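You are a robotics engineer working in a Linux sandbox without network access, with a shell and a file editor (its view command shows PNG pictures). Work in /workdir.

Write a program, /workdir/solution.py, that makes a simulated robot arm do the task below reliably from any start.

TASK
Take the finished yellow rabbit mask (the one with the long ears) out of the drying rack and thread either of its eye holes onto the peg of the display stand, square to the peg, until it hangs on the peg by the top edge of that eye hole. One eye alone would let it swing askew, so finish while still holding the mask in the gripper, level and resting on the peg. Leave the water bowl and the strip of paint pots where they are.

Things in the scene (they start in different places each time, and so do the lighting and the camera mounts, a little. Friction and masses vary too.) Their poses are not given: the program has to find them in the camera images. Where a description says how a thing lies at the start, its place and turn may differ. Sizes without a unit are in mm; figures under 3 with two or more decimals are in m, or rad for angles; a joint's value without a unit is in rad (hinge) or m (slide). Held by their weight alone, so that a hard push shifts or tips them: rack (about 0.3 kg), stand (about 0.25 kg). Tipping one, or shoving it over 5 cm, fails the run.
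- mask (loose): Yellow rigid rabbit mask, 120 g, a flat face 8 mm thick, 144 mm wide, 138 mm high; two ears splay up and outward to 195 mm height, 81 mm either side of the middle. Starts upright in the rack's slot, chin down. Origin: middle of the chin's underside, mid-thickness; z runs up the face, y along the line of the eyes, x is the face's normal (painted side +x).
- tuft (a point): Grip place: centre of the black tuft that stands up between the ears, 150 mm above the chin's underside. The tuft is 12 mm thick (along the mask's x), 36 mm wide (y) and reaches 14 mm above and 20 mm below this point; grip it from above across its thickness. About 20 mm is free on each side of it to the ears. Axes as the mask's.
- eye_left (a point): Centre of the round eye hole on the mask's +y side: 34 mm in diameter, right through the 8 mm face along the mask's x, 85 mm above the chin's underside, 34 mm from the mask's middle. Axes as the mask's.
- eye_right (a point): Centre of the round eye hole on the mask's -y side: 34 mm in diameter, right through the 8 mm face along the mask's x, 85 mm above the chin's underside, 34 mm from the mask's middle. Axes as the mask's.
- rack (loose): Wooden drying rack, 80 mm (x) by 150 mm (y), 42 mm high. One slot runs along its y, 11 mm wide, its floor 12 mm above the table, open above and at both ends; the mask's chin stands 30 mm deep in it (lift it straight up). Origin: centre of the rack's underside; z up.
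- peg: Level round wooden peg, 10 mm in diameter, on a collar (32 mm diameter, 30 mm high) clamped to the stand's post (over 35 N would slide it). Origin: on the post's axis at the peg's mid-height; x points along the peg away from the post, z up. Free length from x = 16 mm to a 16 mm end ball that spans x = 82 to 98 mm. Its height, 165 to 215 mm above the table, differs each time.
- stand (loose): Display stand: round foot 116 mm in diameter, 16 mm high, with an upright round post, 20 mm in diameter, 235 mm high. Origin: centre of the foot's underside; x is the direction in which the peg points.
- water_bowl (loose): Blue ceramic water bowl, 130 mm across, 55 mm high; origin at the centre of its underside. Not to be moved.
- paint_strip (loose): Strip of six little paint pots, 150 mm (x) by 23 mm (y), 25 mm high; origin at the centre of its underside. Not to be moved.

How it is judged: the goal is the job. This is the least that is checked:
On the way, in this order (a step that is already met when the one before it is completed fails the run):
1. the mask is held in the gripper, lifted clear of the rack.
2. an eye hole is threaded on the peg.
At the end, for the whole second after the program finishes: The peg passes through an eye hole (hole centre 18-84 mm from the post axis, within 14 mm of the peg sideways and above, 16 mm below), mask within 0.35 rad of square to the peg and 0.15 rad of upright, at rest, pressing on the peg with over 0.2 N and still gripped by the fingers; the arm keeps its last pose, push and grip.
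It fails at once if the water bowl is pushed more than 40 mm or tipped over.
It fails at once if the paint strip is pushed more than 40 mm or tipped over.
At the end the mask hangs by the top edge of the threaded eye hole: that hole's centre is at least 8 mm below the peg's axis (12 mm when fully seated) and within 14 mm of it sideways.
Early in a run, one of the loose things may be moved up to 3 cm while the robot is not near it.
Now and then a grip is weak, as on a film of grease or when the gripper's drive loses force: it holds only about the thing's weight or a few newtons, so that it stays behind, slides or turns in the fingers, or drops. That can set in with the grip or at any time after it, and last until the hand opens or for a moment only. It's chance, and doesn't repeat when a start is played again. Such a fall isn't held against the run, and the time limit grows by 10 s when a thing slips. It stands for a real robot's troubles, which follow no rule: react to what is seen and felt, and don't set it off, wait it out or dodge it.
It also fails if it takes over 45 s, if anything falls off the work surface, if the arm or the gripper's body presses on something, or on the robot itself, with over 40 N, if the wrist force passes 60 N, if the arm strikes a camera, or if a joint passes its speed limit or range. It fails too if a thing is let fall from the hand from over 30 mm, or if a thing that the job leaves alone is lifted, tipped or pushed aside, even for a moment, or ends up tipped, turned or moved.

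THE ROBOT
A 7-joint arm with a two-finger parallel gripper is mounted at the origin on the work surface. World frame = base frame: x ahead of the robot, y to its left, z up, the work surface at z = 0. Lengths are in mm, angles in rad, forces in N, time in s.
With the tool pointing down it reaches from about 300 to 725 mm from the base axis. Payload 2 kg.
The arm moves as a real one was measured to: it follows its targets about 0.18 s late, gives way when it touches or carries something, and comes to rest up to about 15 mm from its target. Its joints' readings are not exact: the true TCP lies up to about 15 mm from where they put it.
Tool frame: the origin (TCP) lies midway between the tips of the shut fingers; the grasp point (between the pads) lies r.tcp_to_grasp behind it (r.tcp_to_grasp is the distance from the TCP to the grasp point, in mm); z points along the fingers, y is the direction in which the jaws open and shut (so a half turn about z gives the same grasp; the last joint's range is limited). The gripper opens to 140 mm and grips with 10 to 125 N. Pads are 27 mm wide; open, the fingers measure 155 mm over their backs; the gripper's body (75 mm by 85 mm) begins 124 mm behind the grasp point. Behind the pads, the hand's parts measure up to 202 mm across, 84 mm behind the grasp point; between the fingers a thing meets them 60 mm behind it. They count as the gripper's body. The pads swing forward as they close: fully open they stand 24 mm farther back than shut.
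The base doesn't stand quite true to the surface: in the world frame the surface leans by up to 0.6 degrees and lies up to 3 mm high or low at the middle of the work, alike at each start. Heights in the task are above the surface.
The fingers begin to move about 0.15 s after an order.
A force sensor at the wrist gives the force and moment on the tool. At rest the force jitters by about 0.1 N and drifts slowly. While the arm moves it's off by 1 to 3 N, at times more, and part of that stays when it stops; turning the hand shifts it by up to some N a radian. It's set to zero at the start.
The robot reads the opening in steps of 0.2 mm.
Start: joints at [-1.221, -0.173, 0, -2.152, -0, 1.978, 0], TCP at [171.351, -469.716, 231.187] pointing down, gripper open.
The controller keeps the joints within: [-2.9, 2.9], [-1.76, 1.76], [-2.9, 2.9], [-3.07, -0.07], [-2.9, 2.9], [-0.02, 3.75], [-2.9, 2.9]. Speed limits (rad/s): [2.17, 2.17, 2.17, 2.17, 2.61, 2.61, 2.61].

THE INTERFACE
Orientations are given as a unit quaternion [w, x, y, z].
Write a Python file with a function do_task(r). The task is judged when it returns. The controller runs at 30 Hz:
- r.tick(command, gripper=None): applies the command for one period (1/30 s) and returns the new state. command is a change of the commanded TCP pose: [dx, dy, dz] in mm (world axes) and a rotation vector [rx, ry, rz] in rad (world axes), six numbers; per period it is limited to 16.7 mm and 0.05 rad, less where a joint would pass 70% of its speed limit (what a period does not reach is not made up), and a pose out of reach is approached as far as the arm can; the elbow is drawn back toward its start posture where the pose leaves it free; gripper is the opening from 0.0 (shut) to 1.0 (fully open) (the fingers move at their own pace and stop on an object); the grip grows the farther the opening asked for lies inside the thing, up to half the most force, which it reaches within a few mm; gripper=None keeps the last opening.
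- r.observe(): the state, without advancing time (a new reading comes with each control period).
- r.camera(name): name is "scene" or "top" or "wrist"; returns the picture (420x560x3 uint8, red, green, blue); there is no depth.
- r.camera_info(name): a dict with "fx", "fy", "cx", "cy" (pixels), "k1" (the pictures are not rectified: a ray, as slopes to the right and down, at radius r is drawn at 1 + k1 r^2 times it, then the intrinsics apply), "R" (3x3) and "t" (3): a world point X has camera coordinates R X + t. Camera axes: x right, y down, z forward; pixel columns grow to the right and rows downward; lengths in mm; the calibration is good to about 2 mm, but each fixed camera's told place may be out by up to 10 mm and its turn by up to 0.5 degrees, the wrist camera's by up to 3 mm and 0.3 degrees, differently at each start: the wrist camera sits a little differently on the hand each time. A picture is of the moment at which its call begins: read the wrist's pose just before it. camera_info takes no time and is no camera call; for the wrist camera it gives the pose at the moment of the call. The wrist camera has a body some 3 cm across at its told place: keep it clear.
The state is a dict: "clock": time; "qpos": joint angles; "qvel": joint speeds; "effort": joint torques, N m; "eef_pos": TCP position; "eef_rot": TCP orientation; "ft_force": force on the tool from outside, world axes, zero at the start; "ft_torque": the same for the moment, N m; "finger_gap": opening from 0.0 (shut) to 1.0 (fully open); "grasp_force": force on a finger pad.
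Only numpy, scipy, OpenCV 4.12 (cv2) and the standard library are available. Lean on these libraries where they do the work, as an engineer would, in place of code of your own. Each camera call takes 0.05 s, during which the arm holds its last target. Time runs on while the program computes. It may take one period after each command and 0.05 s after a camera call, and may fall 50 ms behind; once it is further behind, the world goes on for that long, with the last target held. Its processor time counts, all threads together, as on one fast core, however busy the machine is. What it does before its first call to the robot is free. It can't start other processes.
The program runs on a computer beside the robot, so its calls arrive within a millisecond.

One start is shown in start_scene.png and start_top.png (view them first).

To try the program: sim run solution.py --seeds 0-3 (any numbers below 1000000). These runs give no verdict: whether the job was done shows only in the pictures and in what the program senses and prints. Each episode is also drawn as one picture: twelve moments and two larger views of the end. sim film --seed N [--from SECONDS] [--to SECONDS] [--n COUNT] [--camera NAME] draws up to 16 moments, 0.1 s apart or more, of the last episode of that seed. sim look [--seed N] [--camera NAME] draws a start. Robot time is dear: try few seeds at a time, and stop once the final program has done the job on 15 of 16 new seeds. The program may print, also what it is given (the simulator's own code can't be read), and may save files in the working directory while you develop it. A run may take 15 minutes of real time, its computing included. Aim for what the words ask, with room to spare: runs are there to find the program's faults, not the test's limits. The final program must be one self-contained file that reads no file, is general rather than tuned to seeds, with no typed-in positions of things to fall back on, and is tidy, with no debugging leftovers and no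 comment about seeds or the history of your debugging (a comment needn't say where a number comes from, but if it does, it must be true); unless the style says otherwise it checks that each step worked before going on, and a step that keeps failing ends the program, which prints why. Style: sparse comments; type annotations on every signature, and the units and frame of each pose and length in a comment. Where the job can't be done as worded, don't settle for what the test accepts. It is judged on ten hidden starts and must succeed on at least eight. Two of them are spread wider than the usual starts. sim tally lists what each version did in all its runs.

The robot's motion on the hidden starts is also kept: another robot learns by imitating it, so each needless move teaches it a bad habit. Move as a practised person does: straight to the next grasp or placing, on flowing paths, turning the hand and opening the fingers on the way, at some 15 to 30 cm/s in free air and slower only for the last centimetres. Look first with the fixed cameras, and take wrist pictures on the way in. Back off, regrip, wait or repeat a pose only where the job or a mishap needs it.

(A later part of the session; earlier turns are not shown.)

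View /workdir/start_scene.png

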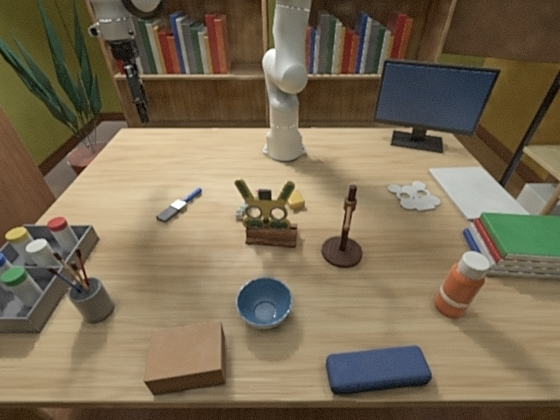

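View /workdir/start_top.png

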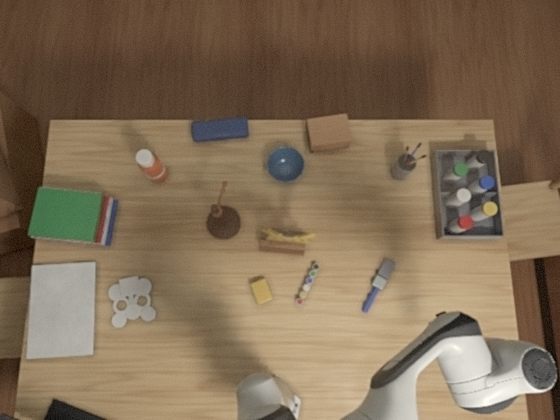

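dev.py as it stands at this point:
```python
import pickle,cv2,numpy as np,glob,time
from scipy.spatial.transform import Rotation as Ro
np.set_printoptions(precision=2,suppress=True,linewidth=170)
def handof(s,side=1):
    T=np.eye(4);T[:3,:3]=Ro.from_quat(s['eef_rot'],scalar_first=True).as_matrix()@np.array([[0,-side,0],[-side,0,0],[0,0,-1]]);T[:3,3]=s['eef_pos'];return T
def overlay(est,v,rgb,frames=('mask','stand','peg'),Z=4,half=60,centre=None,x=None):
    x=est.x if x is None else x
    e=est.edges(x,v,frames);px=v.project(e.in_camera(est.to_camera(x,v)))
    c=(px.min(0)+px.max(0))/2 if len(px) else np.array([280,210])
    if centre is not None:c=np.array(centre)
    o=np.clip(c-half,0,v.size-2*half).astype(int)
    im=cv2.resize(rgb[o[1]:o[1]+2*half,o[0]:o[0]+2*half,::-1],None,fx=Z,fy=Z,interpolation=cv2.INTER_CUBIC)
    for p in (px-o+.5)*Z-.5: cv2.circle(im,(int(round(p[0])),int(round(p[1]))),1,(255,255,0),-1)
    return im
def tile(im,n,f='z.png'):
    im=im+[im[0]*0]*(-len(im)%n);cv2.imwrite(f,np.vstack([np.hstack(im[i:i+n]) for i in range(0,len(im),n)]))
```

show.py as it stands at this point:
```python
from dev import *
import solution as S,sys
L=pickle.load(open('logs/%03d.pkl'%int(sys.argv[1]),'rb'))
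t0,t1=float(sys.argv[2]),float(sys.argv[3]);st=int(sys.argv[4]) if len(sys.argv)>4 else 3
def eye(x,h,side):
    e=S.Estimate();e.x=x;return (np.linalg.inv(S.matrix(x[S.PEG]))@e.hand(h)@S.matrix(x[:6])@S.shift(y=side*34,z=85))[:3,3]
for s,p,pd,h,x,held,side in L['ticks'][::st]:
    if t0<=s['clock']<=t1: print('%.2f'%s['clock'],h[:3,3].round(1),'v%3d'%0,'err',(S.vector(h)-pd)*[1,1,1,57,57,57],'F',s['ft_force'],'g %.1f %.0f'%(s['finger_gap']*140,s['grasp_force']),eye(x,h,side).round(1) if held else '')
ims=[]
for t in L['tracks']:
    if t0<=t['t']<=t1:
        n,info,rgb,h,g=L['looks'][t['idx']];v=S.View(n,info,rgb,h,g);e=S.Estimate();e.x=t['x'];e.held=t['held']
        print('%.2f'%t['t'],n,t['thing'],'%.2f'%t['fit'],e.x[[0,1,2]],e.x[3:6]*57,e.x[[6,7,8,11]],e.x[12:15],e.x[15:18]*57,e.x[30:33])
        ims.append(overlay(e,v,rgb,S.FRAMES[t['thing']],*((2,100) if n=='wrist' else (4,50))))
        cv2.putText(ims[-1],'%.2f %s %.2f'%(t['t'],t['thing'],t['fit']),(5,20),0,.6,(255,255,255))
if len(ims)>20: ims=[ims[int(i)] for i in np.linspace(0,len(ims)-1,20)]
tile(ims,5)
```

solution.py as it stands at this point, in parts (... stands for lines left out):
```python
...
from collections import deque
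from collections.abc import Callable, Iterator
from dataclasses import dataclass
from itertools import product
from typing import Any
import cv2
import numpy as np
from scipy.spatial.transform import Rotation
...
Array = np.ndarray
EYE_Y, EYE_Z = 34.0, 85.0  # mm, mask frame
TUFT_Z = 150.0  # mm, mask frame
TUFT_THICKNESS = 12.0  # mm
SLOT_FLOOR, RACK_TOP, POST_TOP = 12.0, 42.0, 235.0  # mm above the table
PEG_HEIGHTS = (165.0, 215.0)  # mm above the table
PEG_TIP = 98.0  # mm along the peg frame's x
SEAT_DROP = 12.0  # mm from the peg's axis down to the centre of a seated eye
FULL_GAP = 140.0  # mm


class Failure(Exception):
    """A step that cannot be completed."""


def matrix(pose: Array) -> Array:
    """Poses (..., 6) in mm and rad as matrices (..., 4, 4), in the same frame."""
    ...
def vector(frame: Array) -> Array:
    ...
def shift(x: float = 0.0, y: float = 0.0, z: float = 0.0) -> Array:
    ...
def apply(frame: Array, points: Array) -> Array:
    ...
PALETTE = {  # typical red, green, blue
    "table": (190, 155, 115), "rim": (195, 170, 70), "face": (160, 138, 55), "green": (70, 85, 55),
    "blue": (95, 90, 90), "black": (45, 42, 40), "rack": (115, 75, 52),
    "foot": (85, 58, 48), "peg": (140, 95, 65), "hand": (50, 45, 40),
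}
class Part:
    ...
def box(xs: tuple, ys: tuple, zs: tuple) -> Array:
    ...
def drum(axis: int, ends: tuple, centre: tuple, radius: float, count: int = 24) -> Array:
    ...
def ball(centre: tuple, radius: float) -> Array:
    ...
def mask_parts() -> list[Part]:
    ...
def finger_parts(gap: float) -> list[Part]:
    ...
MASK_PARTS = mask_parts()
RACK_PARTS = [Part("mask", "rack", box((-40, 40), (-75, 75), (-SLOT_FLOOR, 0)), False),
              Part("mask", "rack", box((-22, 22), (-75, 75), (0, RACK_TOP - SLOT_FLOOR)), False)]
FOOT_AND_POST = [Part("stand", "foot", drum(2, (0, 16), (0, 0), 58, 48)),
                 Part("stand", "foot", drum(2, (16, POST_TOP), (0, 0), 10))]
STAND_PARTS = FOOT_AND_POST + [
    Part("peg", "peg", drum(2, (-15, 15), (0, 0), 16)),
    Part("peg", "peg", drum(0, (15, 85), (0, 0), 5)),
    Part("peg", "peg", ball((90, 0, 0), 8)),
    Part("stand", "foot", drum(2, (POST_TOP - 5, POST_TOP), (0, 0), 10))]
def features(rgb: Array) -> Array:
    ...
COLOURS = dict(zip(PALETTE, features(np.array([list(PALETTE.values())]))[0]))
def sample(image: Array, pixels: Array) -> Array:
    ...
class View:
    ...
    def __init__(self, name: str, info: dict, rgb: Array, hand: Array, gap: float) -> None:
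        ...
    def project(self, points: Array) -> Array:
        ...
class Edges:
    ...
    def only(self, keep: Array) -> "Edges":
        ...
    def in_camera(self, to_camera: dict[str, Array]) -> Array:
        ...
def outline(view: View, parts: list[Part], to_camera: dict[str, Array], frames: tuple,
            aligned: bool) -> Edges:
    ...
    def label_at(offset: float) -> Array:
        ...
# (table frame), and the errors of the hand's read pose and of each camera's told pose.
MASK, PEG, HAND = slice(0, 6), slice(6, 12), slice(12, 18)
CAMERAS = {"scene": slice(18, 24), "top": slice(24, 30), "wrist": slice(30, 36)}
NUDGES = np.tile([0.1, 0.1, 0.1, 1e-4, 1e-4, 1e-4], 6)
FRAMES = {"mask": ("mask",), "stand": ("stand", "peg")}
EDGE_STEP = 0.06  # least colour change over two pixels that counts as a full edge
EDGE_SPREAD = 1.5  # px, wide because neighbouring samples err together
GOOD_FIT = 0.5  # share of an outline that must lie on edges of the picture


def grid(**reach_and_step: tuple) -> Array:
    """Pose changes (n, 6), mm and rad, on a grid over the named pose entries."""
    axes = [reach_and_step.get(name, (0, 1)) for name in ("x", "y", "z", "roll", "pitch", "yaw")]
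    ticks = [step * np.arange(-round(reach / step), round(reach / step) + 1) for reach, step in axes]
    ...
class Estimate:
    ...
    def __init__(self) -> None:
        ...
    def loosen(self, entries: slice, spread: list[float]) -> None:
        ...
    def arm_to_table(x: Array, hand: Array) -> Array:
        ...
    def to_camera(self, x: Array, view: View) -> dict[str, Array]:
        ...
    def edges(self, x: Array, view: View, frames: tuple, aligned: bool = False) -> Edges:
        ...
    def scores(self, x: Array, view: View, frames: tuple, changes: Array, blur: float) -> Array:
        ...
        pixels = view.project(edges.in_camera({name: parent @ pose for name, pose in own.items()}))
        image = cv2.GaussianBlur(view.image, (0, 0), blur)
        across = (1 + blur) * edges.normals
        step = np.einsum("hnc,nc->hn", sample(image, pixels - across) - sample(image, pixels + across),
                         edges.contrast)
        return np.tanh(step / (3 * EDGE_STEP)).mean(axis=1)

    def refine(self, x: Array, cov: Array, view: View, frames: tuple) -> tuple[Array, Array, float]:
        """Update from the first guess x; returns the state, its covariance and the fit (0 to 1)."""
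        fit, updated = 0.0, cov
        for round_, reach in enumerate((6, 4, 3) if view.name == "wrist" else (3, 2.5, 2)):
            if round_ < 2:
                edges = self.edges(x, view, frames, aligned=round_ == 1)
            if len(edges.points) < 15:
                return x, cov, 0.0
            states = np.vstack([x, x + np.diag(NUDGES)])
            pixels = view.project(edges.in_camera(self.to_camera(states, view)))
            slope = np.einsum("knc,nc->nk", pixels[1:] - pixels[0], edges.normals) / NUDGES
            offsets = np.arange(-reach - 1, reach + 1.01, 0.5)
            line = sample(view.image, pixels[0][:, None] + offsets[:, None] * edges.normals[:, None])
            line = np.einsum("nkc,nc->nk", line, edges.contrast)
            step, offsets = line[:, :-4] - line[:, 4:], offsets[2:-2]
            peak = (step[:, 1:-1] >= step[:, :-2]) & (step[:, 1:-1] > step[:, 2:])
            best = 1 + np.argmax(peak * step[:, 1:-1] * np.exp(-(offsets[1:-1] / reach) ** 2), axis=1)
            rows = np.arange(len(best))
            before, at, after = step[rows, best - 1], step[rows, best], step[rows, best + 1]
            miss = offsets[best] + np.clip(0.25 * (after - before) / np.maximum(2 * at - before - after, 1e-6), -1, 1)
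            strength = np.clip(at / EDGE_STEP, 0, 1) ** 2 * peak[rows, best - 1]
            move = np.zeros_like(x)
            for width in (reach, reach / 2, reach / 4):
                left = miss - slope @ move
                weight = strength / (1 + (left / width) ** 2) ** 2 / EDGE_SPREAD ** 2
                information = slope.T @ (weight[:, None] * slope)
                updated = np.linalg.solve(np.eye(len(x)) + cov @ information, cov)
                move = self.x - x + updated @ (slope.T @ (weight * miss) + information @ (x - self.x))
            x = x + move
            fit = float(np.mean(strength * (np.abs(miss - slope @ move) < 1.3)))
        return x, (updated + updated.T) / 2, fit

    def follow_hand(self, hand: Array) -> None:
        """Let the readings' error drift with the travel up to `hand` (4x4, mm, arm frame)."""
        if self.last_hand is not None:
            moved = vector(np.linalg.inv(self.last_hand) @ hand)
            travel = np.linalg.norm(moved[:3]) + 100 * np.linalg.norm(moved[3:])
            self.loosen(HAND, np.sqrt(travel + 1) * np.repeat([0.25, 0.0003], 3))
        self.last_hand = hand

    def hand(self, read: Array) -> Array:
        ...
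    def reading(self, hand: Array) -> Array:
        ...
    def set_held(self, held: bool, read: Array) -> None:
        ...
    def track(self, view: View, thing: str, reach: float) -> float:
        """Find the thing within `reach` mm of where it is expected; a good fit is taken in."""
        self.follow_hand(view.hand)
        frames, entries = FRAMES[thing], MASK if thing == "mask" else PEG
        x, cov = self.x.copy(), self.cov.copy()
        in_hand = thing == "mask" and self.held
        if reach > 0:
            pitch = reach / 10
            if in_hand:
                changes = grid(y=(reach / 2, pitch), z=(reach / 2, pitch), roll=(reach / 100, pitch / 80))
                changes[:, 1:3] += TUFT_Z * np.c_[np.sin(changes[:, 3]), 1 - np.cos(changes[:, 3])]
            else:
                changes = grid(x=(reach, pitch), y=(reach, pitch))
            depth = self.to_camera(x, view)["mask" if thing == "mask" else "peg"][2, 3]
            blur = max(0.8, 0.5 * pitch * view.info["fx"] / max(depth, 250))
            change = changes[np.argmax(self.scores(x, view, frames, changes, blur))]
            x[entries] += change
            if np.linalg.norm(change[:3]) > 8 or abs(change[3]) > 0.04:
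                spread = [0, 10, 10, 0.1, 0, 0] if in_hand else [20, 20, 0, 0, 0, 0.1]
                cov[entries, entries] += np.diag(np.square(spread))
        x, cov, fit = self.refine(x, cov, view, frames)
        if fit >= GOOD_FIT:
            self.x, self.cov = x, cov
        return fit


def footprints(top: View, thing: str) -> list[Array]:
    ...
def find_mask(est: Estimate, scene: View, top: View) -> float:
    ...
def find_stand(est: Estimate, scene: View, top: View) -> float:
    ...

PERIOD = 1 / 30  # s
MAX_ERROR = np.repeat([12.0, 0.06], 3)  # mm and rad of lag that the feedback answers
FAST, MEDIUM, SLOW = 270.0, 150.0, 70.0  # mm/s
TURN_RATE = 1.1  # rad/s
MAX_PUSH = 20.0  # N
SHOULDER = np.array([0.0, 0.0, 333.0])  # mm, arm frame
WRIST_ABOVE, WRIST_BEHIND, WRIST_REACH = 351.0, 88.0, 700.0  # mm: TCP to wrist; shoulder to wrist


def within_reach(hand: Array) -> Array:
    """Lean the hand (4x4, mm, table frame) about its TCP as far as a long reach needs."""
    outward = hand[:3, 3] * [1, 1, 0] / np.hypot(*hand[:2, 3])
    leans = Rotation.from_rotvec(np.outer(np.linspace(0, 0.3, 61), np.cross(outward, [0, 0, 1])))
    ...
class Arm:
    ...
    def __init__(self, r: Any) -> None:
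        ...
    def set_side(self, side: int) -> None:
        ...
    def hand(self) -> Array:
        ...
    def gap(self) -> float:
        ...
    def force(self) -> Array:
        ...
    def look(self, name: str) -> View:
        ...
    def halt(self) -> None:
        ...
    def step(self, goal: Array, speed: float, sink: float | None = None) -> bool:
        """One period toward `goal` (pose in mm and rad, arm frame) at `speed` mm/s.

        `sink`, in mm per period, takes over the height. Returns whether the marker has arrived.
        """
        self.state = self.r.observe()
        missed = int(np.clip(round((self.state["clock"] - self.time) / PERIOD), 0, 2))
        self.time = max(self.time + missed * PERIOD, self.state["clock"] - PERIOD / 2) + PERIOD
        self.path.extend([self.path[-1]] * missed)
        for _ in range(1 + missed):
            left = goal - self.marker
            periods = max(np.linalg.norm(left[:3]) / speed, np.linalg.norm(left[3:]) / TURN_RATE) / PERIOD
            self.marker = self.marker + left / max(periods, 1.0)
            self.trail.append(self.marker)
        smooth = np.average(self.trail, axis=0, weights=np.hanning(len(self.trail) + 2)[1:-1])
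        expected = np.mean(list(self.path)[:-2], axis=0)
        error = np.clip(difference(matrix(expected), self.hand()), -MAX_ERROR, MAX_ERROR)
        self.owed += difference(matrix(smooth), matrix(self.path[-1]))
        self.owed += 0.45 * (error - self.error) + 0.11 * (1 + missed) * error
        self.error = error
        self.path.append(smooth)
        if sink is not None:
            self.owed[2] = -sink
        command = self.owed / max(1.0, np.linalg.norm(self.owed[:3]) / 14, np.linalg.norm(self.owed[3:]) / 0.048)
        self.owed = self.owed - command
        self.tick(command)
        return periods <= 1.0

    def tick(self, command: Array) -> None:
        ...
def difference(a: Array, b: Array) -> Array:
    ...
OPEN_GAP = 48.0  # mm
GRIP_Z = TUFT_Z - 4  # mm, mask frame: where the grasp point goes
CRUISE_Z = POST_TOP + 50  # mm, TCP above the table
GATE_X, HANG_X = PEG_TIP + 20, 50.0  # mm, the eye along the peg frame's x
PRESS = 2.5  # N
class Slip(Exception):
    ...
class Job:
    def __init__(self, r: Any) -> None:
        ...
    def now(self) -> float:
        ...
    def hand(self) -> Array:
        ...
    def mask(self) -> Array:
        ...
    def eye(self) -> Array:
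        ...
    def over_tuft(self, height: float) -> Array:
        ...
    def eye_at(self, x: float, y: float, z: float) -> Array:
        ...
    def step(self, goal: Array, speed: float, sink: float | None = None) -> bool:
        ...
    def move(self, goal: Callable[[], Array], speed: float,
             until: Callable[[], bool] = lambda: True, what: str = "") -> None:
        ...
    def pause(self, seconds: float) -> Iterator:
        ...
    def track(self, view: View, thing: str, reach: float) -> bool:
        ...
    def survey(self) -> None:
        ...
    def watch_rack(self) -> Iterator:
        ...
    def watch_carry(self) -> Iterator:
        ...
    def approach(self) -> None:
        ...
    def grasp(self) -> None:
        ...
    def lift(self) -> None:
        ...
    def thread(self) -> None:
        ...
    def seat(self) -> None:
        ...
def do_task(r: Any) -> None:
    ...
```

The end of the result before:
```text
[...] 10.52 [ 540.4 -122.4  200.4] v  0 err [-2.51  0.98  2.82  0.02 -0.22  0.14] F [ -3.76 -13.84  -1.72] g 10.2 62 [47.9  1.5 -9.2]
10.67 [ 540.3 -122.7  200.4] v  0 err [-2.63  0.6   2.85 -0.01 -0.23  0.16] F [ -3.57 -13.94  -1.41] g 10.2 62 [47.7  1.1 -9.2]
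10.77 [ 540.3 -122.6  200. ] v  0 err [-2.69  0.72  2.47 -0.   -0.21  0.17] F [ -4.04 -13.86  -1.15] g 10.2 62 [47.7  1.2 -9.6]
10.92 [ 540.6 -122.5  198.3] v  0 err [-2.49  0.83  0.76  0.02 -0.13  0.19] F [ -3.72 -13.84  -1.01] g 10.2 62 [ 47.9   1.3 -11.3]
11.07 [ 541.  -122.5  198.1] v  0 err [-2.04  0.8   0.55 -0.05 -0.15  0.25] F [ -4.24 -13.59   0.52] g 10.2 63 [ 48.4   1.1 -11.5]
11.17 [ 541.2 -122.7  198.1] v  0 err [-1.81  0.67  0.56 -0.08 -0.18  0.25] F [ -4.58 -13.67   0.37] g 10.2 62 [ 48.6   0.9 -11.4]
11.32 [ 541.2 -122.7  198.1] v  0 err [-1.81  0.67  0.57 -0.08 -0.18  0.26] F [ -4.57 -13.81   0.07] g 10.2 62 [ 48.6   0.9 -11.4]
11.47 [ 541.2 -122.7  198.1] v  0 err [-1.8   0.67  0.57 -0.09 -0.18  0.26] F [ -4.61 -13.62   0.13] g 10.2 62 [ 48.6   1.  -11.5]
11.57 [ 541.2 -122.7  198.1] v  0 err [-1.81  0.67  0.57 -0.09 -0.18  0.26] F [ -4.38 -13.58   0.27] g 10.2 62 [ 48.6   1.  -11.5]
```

```bash
cd /workdir; python3 - <<'E'
s=open('solution.py').read()
s=s.replace('''            self.loosen(HAND, np.sqrt(travel + 1) * np.repeat([0.25, 0.0003], 3))
''','''            about_wrist = np.eye(6)
            about_wrist[:3, 3:] = np.cross(WRIST_ABOVE * hand[:3, 2], np.eye(3)).T
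            drift = about_wrist * np.repeat(DRIFT, 3)
            self.cov[HAND, HAND] += (travel + 1) * drift @ drift.T
''')
s=s.replace('''GOOD_FIT = 0.5''','''DRIFT = (0.2, 0.0008)  # mm and rad that the readings' error drifts per root mm of travel
GOOD_FIT = 0.5''')
s=s.replace('''FULL_GAP = 140.0  # mm
''','''FULL_GAP = 140.0  # mm
WRIST_ABOVE = 351.0  # mm from the TCP up to the wrist's axis, hand frame
''').replace("WRIST_ABOVE, WRIST_BEHIND, WRIST_REACH = 351.0, 88.0, 700.0  # mm: TCP to wrist; shoulder to wrist","WRIST_BEHIND, WRIST_REACH = 88.0, 700.0  # mm: from the tool's axis; at most from the shoulder")
s=s.replace('''        for round_, reach in enumerate((6, 4, 3) if view.name == "wrist" else (3, 2.5, 2)):
            if round_ < 2:
                edges = self.edges(x, view, frames, aligned=round_ == 1)
''','''        reaches = (10, 8, 6, 4, 3) if view.name == "wrist" else (4, 3, 3, 2.5, 2)  # px
        for round_, reach in enumerate(reaches[0 if rough else 2:]):
            if round_ in (0, 3 if rough else 1):
                edges = self.edges(x, view, frames, aligned=round_ > 0)
''')
s=s.replace("for width in (reach, reach / 2, reach / 4):","for width in (reach, reach / 2):")
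s=s.replace('''def refine(self, x: Array, cov: Array, view: View, frames: tuple) -> tuple[Array, Array, float]:''','''def refine(self, x: Array, cov: Array, view: View, frames: tuple, rough: bool) -> tuple[Array, Array, float]:''')
s=s.replace("self.refine(x, cov, view, frames)","self.refine(x, cov, view, frames, reach > 25)")
s=s.replace('''        error = np.clip(difference(matrix(expected), self.hand()), -MAX_ERROR, MAX_ERROR)
''','''        error = np.clip(difference(matrix(expected), self.hand()), -MAX_ERROR, MAX_ERROR)
        error *= np.interp(np.linalg.norm((smooth - self.path[0])[:3]), [25, 60], [1.0, 0.3])
''')
open('solution.py','w').write(s)
E
cat > rep.py <<'E'
from dev import *
import solution as S,sys,os
from multiprocessing import Pool
def rep(k):
    L=pickle.load(open('logs/%03d.pkl'%k,'rb'));T=L['ticks'];side=T[-1][6];mk=dict(L['marks'])
    V=[S.View(*l) for l in L['looks']];e=S.Estimate()
    S.find_mask(e,V[0],V[1]);S.find_stand(e,V[0],V[1]);e.last_hand=None
    tg=[t for t in T if t[5]][0];F=np.array([t[0]['ft_force'][2] for t in T]);tt=np.array([t[0]['clock'] for t in T])
    i0=np.searchsorted(tt,mk['seat']);base=F[i0-8:i0].mean();ic=i0+np.argmax(F[i0:]>base+2);hc=T[ic][3]
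    eye=lambda h:(np.linalg.inv(S.matrix(e.x[S.PEG]))@e.hand(h)@S.matrix(e.x[:6])@S.shift(y=side*34,z=85))[:3,3]
    done=set();seen={'mask':0,'stand':0};out=[];fits=[]
    for t in L['tracks']:
        i=t['idx']
        if i<2 or i in done or t['t']>tt[ic]:continue
        done.add(i);v=V[i]
        if t['held'] and not e.held: e.set_held(True,tg[3])
        def tr(th,r):
            f=e.track(v,th,r);fits.append('%s%s%d'%(v.name[0],th[0],f*100))
            if f>S.GOOD_FIT and v.name=='wrist':seen[th]+=1
        if not e.held: tr(t['thing'],t['reach']);continue
        if v.name=='wrist':
            e.loosen(S.MASK,[0,.5,.5,.005,0,0]);tr('mask',0)
            if abs(eye(v.hand)[1])<130:
                tr('stand',12 if seen['stand']>1 else 40)
                if eye(v.hand)[0]>108: out=[eye(hc)]
        else:
            tr('mask',20)
            if SC and abs(eye(v.hand)[1])>SC: tr('stand',40)
    return k,out[0],eye(hc),e.x[[8,11]],e.x[12:15],e.x[15:18]*57
SC=1e-9
for a in sys.argv[2:]: exec(a)
with Pool(4) as P:R=P.map(rep,eval(sys.argv[1]))
for r in R:print(*r)
for j in(1,2):
    z=np.array([r[j][2]+np.sqrt(144-min(r[2][1]**2,100)) for r in R]);print('dz',z,z.mean().round(2),z.std().round(2))
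E
export OMP_NUM_THREADS=1; python3 rep.py "range(7)"; python3 rep.py "range(7)" SC=0 | tail -2;python3 rep.py "range(7)" "S.DRIFT=(.12,.0008)" | tail -2;python3 rep.py "range(7)" "S.DRIFT=(.12,.0015)" | tail -2
```

```text
0 [50.75 -1.52 -9.63] [ 47.71  -2.72 -10.52] [194.73  -0.26] [-17.04   6.97   1.63] [0.74 1.65 0.77]
1 [ 49.5   -2.78 -12.28] [47.85 -2.76 -9.29] [206.65  -0.08] [-19.48  11.72   1.32] [ 0.3   2.03 -0.55]
2 [52.33 -0.34 -9.91] [ 49.49  -1.51 -10.43] [195.24  -0.26] [-16.74   6.87   1.45] [0.72 1.58 0.78]
3 [ 49.5    0.99 -11.78] [ 48.21   1.36 -11.27] [167.24   0.18] [-12.74   2.78   0.8 ] [ 1.15  1.9  -0.87]
4 [ 47.17  -0.55 -12.58] [ 46.36  -0.42 -11.45] [201.11  -0.36] [-6.08  9.8  -1.18] [ 1.41  1.62 -0.58]
5 [56.55 -1.2  -9.75] [54.93 -1.5  -9.43] [213.47  -0.36] [-11.62   8.32   2.61] [ 0.72  2.35 -0.24]
6 [47.7  -0.23 -9.59] [46.8  -0.06 -8.98] [204.3   -0.27] [-9.9   7.61 -1.32] [ 1.28  2.12 -0.9 ]
dz [ 2.06 -0.6   2.    0.15 -0.59  2.15  2.41] 1.08 1.26
dz [1.17 2.39 1.47 0.65 0.54 2.47 3.02] 1.67 0.89
dz [ 1.81  0.86  2.38  0.21  0.12 -0.01  2.19] 1.08 0.95
dz [1.4  3.5  2.   0.2  1.31 0.71 2.6 ] 1.68 1.04
dz [ 1.75 -1.47  1.26  0.18 -0.76  1.7   2.47] 0.73 1.35
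dz [1.32 1.92 1.41 0.51 0.42 2.31 3.03] 1.56 0.87
dz [ 2.05 -1.82  1.32  0.14 -0.58  1.76  2.58] 0.78 1.47
dz [1.49 1.97 1.5  0.5  0.52 2.33 3.1 ] 1.63 0.87
```

```bash
cd /workdir; python3 - <<'E'
s=open('rep.py').read()
s=s.replace("            if f>S.GOOD","            if th=='stand' and SHOW==k: ims.append(overlay(e,v,L['looks'][i][2],S.FRAMES[th],*((2.5,80) if v.name=='wrist' else (4,50))));print(round(t['t'],2),fits[-1],e.x[[6,7,8,11]],e.x[12:15],e.x[15:18]*57,eye(hc))\n            if f>S.GOOD").replace("fits=[]","fits=[];ims=[]").replace("    return k,","    if ims: tile(ims[-20:],5)\n    return k,").replace("SC=1e-9","SC=1e-9;SHOW=-1")
open('rep.py','w').write(s)
E
python3 rep.py [5] SHOW=5
```

View /workdir/z.png

```text
3.48 ss85 [586.85 237.71 210.65  -0.37] [-1.28  1.46  0.13] [ 0.96  0.66 -0.03] [ 557.82 -272.41  138.86]
4.08 ss83 [587.95 237.66 210.25  -0.37] [-6.47  4.27 -0.67] [ 1.08  0.92 -0.17] [ 24.17   3.16 -11.74]
4.44 ss82 [559.45 250.63 210.5   -0.37] [-5.35  6.23 -1.05] [ 0.98  1.04 -0.24] [ 55.68   1.65 -10.87]
4.78 ss82 [559.01 251.38 210.46  -0.38] [-6.54  5.16 -1.44] [ 1.    1.2  -0.33] [ 55.61  -0.04 -11.25]
5.14 ss81 [558.58 252.14 210.53  -0.38] [-8.72  6.26 -1.81] [ 1.17  1.53 -0.24] [ 53.51  -0.45 -11.92]
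5.51 ss80 [558.1  252.75 210.59  -0.38] [-10.06   6.94  -1.77] [ 1.22  1.76 -0.18] [ 52.45  -0.7  -11.98]
5.84 ss79 [557.67 253.26 210.63  -0.38] [-10.66   7.66  -1.5 ] [ 1.27  1.89 -0.12] [ 52.07  -0.64 -11.9 ]
6.03 ws86 [555.64 253.91 211.34  -0.37] [-9.49  4.84  1.15] [ 1.51  2.09 -0.76] [ 56.47  -3.45 -10.07]
6.28 ss86 [555.16 254.69 211.48  -0.37] [-9.94  8.52  1.04] [ 1.74  2.1  -0.68] [ 55.36  -0.55 -10.16]
6.46 ws89 [554.31 254.82 212.03  -0.37] [-8.8   6.75  1.92] [ 1.29  2.29 -0.5 ] [57.79 -1.99 -9.99]
6.71 ss90 [553.89 255.27 212.02  -0.37] [-10.02   8.98   2.69] [ 1.48  2.38 -0.42] [56.25 -0.52 -8.92]
6.89 ws87 [553.44 255.01 212.44  -0.37] [-9.05  7.56  2.89] [ 1.1   2.53 -0.44] [57.98 -1.38 -9.34]
7.14 ss96 [553.19 255.21 212.46  -0.37] [-9.93  8.39  3.38] [ 1.17  2.61 -0.38] [57.07 -0.98 -8.55]
7.33 ws88 [553.53 254.83 212.97  -0.37] [-9.94  8.11  3.03] [ 0.93  2.51 -0.38] [56.83 -1.12 -9.56]
7.58 ss96 [553.42 254.99 212.97  -0.37] [-10.39   8.37   3.18] [ 0.96  2.55 -0.36] [56.44 -1.07 -9.24]
7.76 ws86 [553.61 254.85 213.26  -0.37] [-10.22   8.21   3.08] [ 0.88  2.45 -0.42] [56.55 -1.2  -9.75]
8.01 ss98 [553.55 254.9  213.25  -0.36] [-10.43   8.33   3.18] [ 0.9   2.46 -0.38] [56.34 -1.15 -9.52]
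8.16 ws90 [553.74 254.75 213.42  -0.36] [-10.17   8.17   3.53] [ 0.81  2.41 -0.41] [56.48 -1.17 -9.12]
8.41 ss92 [553.64 254.9  213.42  -0.36] [-10.81   8.05   3.55] [ 0.79  2.46 -0.4 ] [56.03 -1.61 -9.1 ]
8.59 ws91 [553.84 254.79 213.47  -0.36] [-11.62   8.32   2.61] [ 0.72  2.35 -0.24] [54.93 -1.5  -9.43]
5 [56.55 -1.2  -9.75] [54.93 -1.5  -9.43] [213.47  -0.36] [-11.62   8.32   2.61] [ 0.72  2.35 -0.24]
dz [2.15] 2.15 0.0
dz [2.47] 2.47 0.0
```

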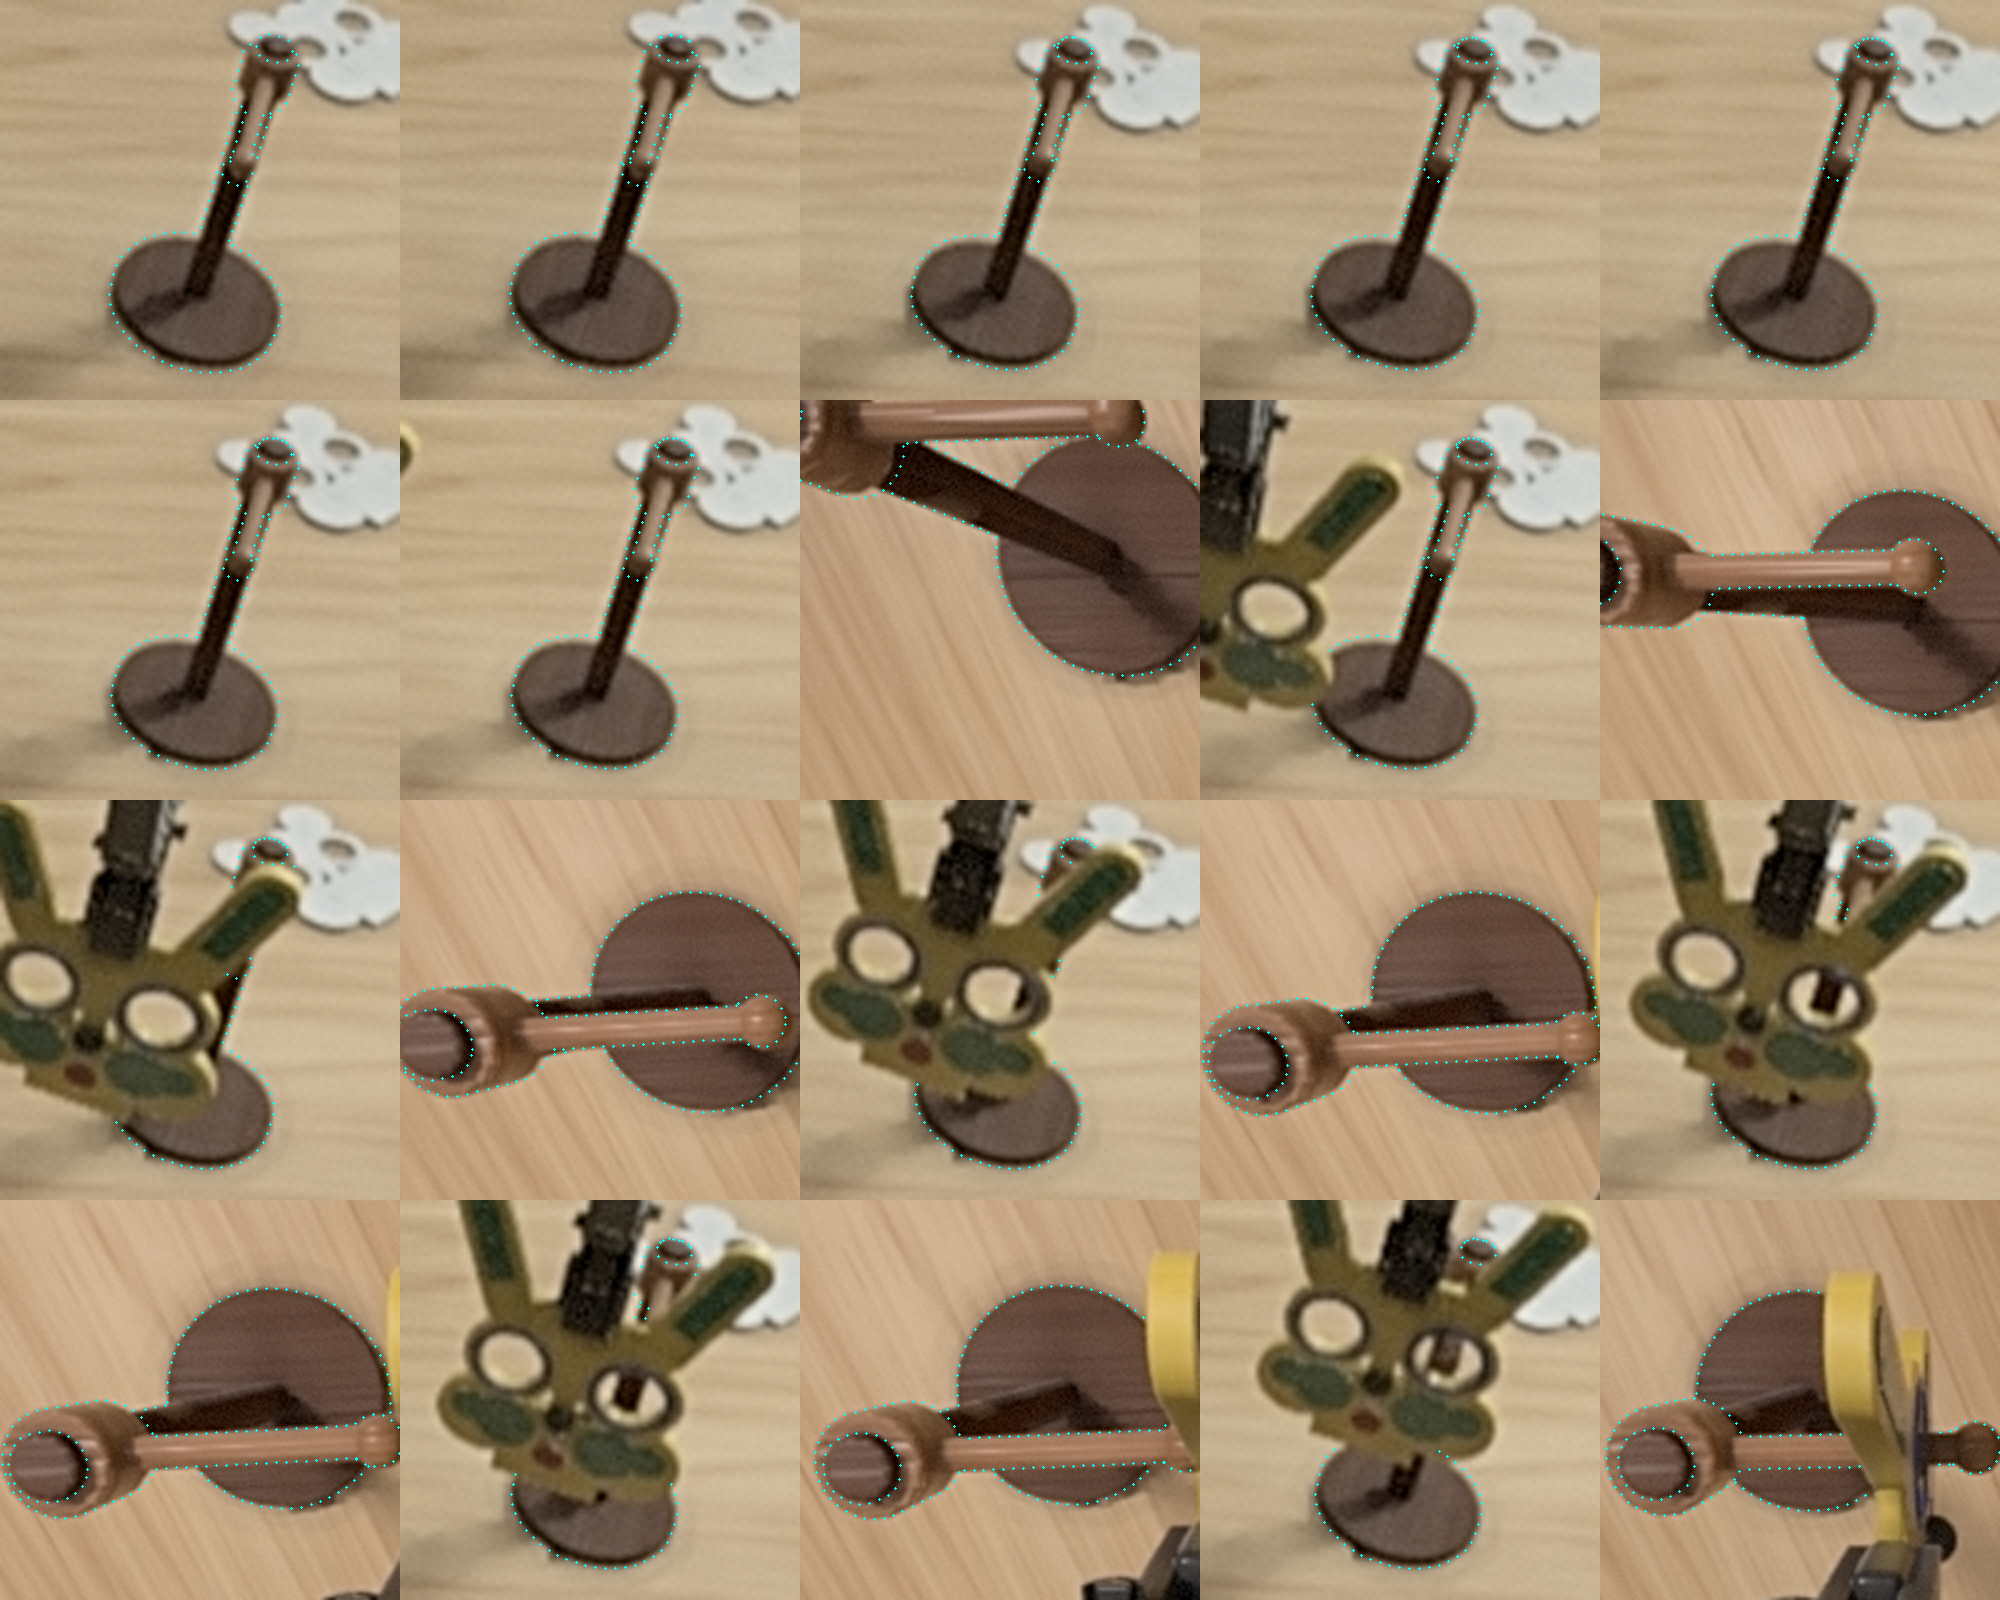

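```bash
cd /workdir; python3 - <<'E'
s=open('solution.py').read()
s=s.replace('''                information = slope.T @ (weight[:, None] * slope)
''','''                # Blur moves all edges in or out alike; that share of the misses is discounted.
                weighted = slope.T * weight - np.outer(weight @ slope, weight) / (weight.sum() + EDGE_BIAS ** -2)
                information = weighted @ slope
''').replace("(slope.T @ (weight * miss) + information","(weighted @ miss + information")
s=s.replace("DRIFT = (0.2","EDGE_BIAS = 0.5  # px\nDRIFT = (0.15")
open('solution.py','w').write(s)
E
export OMP_NUM_THREADS=1; python3 rep.py "range(7)"; python3 rep.py "range(7)" S.EDGE_BIAS=.01 | tail -2
```

```text
0 [ 47.49  -1.96 -13.65] [ 47.28  -2.99 -11.83] [195.13  -0.26] [-13.73   5.82   0.09] [0.75 1.56 0.82]
1 [ 48.91  -2.13 -11.32] [47.68 -3.25 -9.96] [205.26  -0.07] [-14.35   5.67  -0.16] [ 0.25  2.03 -0.15]
2 [ 49.7   -0.59 -12.59] [ 49.07  -1.71 -11.58] [195.3   -0.26] [-13.38   5.78  -0.2 ] [0.74 1.51 0.69]
3 [ 48.84   0.85 -12.  ] [ 47.95   1.59 -11.81] [167.52   0.18] [-9.97  4.14 -0.63] [ 1.13  1.86 -0.88]
4 [ 46.48  -0.66 -12.18] [ 46.11  -0.33 -11.28] [200.45  -0.36] [-5.38 11.18 -3.01] [ 1.46  1.61 -0.6 ]
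5 [56.09 -0.91 -9.96] [54.81 -1.67 -9.58] [213.67  -0.36] [-9.55  4.9   2.59] [0.71 2.33 0.09]
6 [ 47.48   0.2  -11.03] [ 46.93  -0.01 -10.14] [205.19  -0.26] [-7.39 11.61 -1.36] [ 1.25  2.17 -0.74]
dz [-2.03  0.23 -0.71 -0.11 -0.18  1.92  0.97] 0.01 1.16
dz [-0.21  1.59  0.29  0.09  0.71  2.3   1.86] 0.95 0.9
dz [ 1.86 -1.57  1.5   0.11 -0.8   1.97 -0.52] 0.36 1.31
dz [1.17 1.9  1.41 0.57 0.4  2.42 0.97] 1.26 0.66
```

```bash
cd /workdir; python3 - <<'E'
s=open('rep.py').read()
s=s.replace("e.loosen(S.MASK,[0,.5,.5,.005,0,0]);tr('mask',0)","""n+=1
            if n==4 and KICK: e.x[:6]=S.vector(S.shift(z=19)@S.matrix([0,KICK[0],KICK[1],KICK[2],0,0])@S.shift(z=-19)@S.matrix(e.x[:6]))
            e.loosen(S.MASK,Q);tr('mask',RW)
            if KICK and 3<=n<8: tr_.append('%s %.0f %.0f %.2f|'%(fits[-1],*(S.matrix(e.x[:6])@[0,0,150,1])[1:3],e.x[3]))
            tuft.append([*(S.matrix(e.x[:6])@[0,0,150,1])[1:3],e.x[3]*57])""").replace("fits=[];","fits=[];n=0;tr_=[];tuft=[];").replace("SHOW=-1","SHOW=-1;Q=[0,.5,.5,.005,0,0];RW=0;KICK=None;RS=20").replace("tr('mask',20)","tr('mask',RS)").replace("e.x[[8,11]],e.x[12:15],e.x[15:18]*57\nSC","np.ptp(tuft,axis=0),' '.join(tr_)\nSC")
open('rep.py','w').write(s)
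E
export OMP_NUM_THREADS=1; python3 rep.py "range(7)" "Q=[0,2,2,.015,0,0]"; for k in "(0,6,0)" "(0,15,0)" "(0,5,.2)" "(3,28,-.1)"; do echo $k; python3 rep.py "range(1,7)" "Q=[0,2,2,.015,0,0]" KICK=$k RS=40; done
```

```text
0 [ 47.55  -2.   -13.71] [ 47.32  -3.47 -12.25] [0.85 2.69 1.18] 
1 [ 48.91  -2.15 -10.44] [47.58 -3.12 -9.6 ] [1.04 4.61 0.35] 
2 [ 49.73  -0.72 -12.74] [ 49.12  -1.79 -11.86] [0.62 1.57 0.95] 
3 [ 48.57   1.13 -12.34] [ 47.69   1.8  -11.95] [0.6  5.15 0.9 ] 
4 [ 46.69  -0.63 -11.5 ] [ 46.22  -0.25 -10.95] [1.58 4.71 2.13] 
5 [ 56.14  -0.86 -10.83] [54.67 -1.6  -8.94] [0.63 3.99 0.72] 
6 [ 47.55   0.29 -10.86] [ 46.97   0.02 -10.37] [0.97 2.7  0.81] 
dz [-2.23  1.15 -0.87 -0.47  0.49  1.07  1.14] 0.04 1.19
dz [-0.76  1.98  0.01 -0.09  1.04  2.95  1.63] 0.97 1.22
(0,6,0)
1 [ 48.94  -2.14 -10.37] [47.62 -3.15 -9.57] [1.04 4.16 0.31] wm82 1 26 -0.01| wm79 1 28 -0.01| wm93 0 26 -0.01| wm95 1 26 -0.01| wm100 1 27 -0.01|
2 [ 49.72  -0.71 -12.88] [ 49.11  -1.79 -11.89] [0.67 2.18 0.97] wm74 1 24 -0.01| wm77 1 26 -0.01| wm83 1 25 -0.01| wm83 0 24 -0.02| wm82 0 24 -0.02|
3 [ 48.55   1.12 -12.27] [ 47.66   1.81 -11.84] [0.55 4.9  0.9 ] wm72 1 21 -0.00| wm68 1 24 0.00| wm60 1 23 0.00| wm66 1 22 0.00| wm71 1 21 0.01|
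4 [ 46.66  -0.62 -11.41] [ 46.2   -0.27 -11.01] [1.54 6.35 2.11] wm73 -0 25 -0.01| wm62 0 29 0.00| wm68 0 28 0.01| wm69 0 28 0.01| wm83 0 29 0.01|
5 [ 56.15  -1.1  -10.45] [54.84 -1.6  -8.56] [0.69 4.22 0.72] wm73 1 23 -0.00| wm73 1 25 -0.00| wm81 1 23 -0.00| wm78 1 22 -0.01| wm75 1 22 -0.01|
6 [ 47.58   0.28 -10.99] [ 47.01   0.04 -10.49] [0.93 2.61 0.78] wm83 0 23 0.01| wm77 0 25 0.01| wm80 0 24 0.02| wm88 0 24 0.02| wm86 0 24 0.01|
dz [ 1.21 -1.01 -0.41  0.58  1.44  1.01] 0.47 0.89
dz [ 2.01 -0.03  0.02  0.98  3.34  1.51] 1.3 1.17
(0,15,0)
1 [ 48.93  -2.14 -10.35] [47.61 -3.13 -9.5 ] [ 1.04 15.9   0.36] wm82 1 26 -0.01| wm27 1 41 -0.01| wm93 0 25 -0.01| wm97 1 26 -0.01| wm100 1 27 -0.01|
2 [ 49.75  -0.77 -12.92] [ 49.13  -1.77 -11.89] [ 0.66 15.17  0.94] wm74 1 24 -0.01| wm28 1 38 -0.01| wm83 1 24 -0.01| wm84 0 24 -0.02| wm82 0 24 -0.02|
3 [ 48.54   1.12 -12.21] [ 47.65   1.81 -11.82] [ 0.56 15.68  0.89] wm72 1 21 -0.00| wm25 1 37 -0.00| wm62 1 23 0.00| wm66 1 22 0.00| wm70 1 21 0.01|
4 [ 46.59  -0.57 -11.48] [ 46.16  -0.24 -10.91] [ 1.53 16.92  2.12] wm73 -0 25 -0.01| wm21 -0 40 -0.01| wm65 0 27 0.01| wm65 0 28 0.01| wm72 0 29 0.01|
5 [ 56.1   -1.09 -10.48] [54.81 -1.61 -8.56] [ 0.64 17.02  0.78] wm73 1 23 -0.00| wm22 1 39 0.00| wm77 1 22 -0.01| wm76 1 22 -0.01| wm78 1 22 -0.01|
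6 [ 47.51   0.32 -11.03] [ 46.98   0.03 -10.45] [ 0.9  15.04  0.77] wm83 0 23 0.01| wm29 0 38 0.01| wm80 0 24 0.02| wm88 0 24 0.01| wm85 0 25 0.01|
dz [ 1.24 -1.05 -0.35  0.52  1.41  0.97] 0.46 0.89
dz [ 2.09 -0.02  0.04  1.09  3.34  1.55] 1.35 1.17
(0,5,.2)
1 [ 48.98  -2.08 -10.34] [47.67 -3.08 -9.16] [ 2.95  5.27 12.09] wm82 1 26 -0.01| wm10 -1 31 0.19| wm76 2 30 -0.02| wm93 1 28 -0.01| wm96 1 28 -0.01|
2 [ 49.75  -0.71 -12.7 ] [ 49.12  -1.7  -11.89] [ 1.08  5.2  12.24] wm74 1 24 -0.01| wm34 0 29 0.19| wm76 1 25 -0.01| wm84 1 25 -0.02| wm83 0 24 -0.02|
3 [ 48.51   1.14 -12.21] [ 47.65   1.81 -11.83] [ 1.14  5.77 11.56] wm72 1 21 -0.00| wm37 0 27 0.20| wm60 1 23 0.00| wm70 1 22 0.00| wm70 1 21 0.01|
4 [ 46.7   -0.57 -11.83] [ 46.22  -0.21 -11.23] [ 2.89  5.49 12.2 ] wm73 -0 25 -0.01| wm34 -1 30 0.19| wm57 1 25 0.00| wm67 0 27 0.01| wm74 0 29 0.01|
5 [ 56.13  -1.09 -10.41] [54.83 -1.62 -8.51] [ 0.93  7.04 12.11] wm73 1 23 -0.00| wm6 0 29 0.20| wm72 1 23 -0.00| wm77 1 22 -0.01| wm79 1 22 -0.01|
6 [ 47.53   0.33 -11.05] [ 46.96   0.05 -10.43] [ 0.92  5.02 11.44] wm83 0 23 0.01| wm29 -0 28 0.21| wm73 0 24 0.02| wm88 0 24 0.02| wm85 0 25 0.01|
dz [ 1.26 -0.82 -0.34  0.17  1.48  0.95] 0.45 0.85
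dz [ 2.44 -0.01  0.03  0.77  3.38  1.57] 1.36 1.24
(3,28,-.1)
1 [ 48.94  -2.14 -10.41] [47.61 -3.12 -9.5 ] [ 4.13 28.76  5.77] wm82 1 26 -0.01| wm10 4 54 -0.11| wm93 0 25 -0.01| wm97 1 26 -0.01| wm100 1 27 -0.01|
2 [ 49.66  -0.75 -13.01] [ 49.13  -1.77 -11.86] [ 3.93 28.12  5.8 ] wm74 1 24 -0.01| wm6 4 51 -0.11| wm81 1 24 -0.01| wm83 0 24 -0.02| wm80 0 24 -0.02|
3 [ 48.54   1.1  -12.19] [ 47.66   1.82 -11.8 ] [ 3.25 28.56  6.43] wm72 1 21 -0.00| wm14 4 50 -0.10| wm60 1 23 0.00| wm66 1 22 0.00| wm70 1 21 0.01|
4 [ 46.61  -0.59 -11.49] [ 46.18  -0.26 -10.95] [ 3.97 30.14  7.01] wm73 -0 25 -0.01| wm8 3 53 -0.11| wm66 0 28 0.01| wm65 0 28 0.01| wm73 0 29 0.01|
5 [ 56.12  -1.09 -10.51] [54.82 -1.61 -8.48] [ 4.11 29.82  5.72] wm73 1 23 -0.00| wm4 5 51 -0.10| wm78 1 22 -0.01| wm78 1 22 -0.01| wm76 1 22 -0.01|
6 [ 47.54   0.33 -11.03] [ 46.98   0.03 -10.47] [ 4.13 27.99  6.35] wm83 0 23 0.01| wm12 4 51 -0.09| wm78 0 24 0.02| wm88 0 24 0.01| wm85 0 25 0.01|
dz [ 1.18 -1.14 -0.33  0.51  1.38  0.97] 0.43 0.89
dz [2.09 0.01 0.06 1.04 3.41 1.53] 1.36 1.18
```

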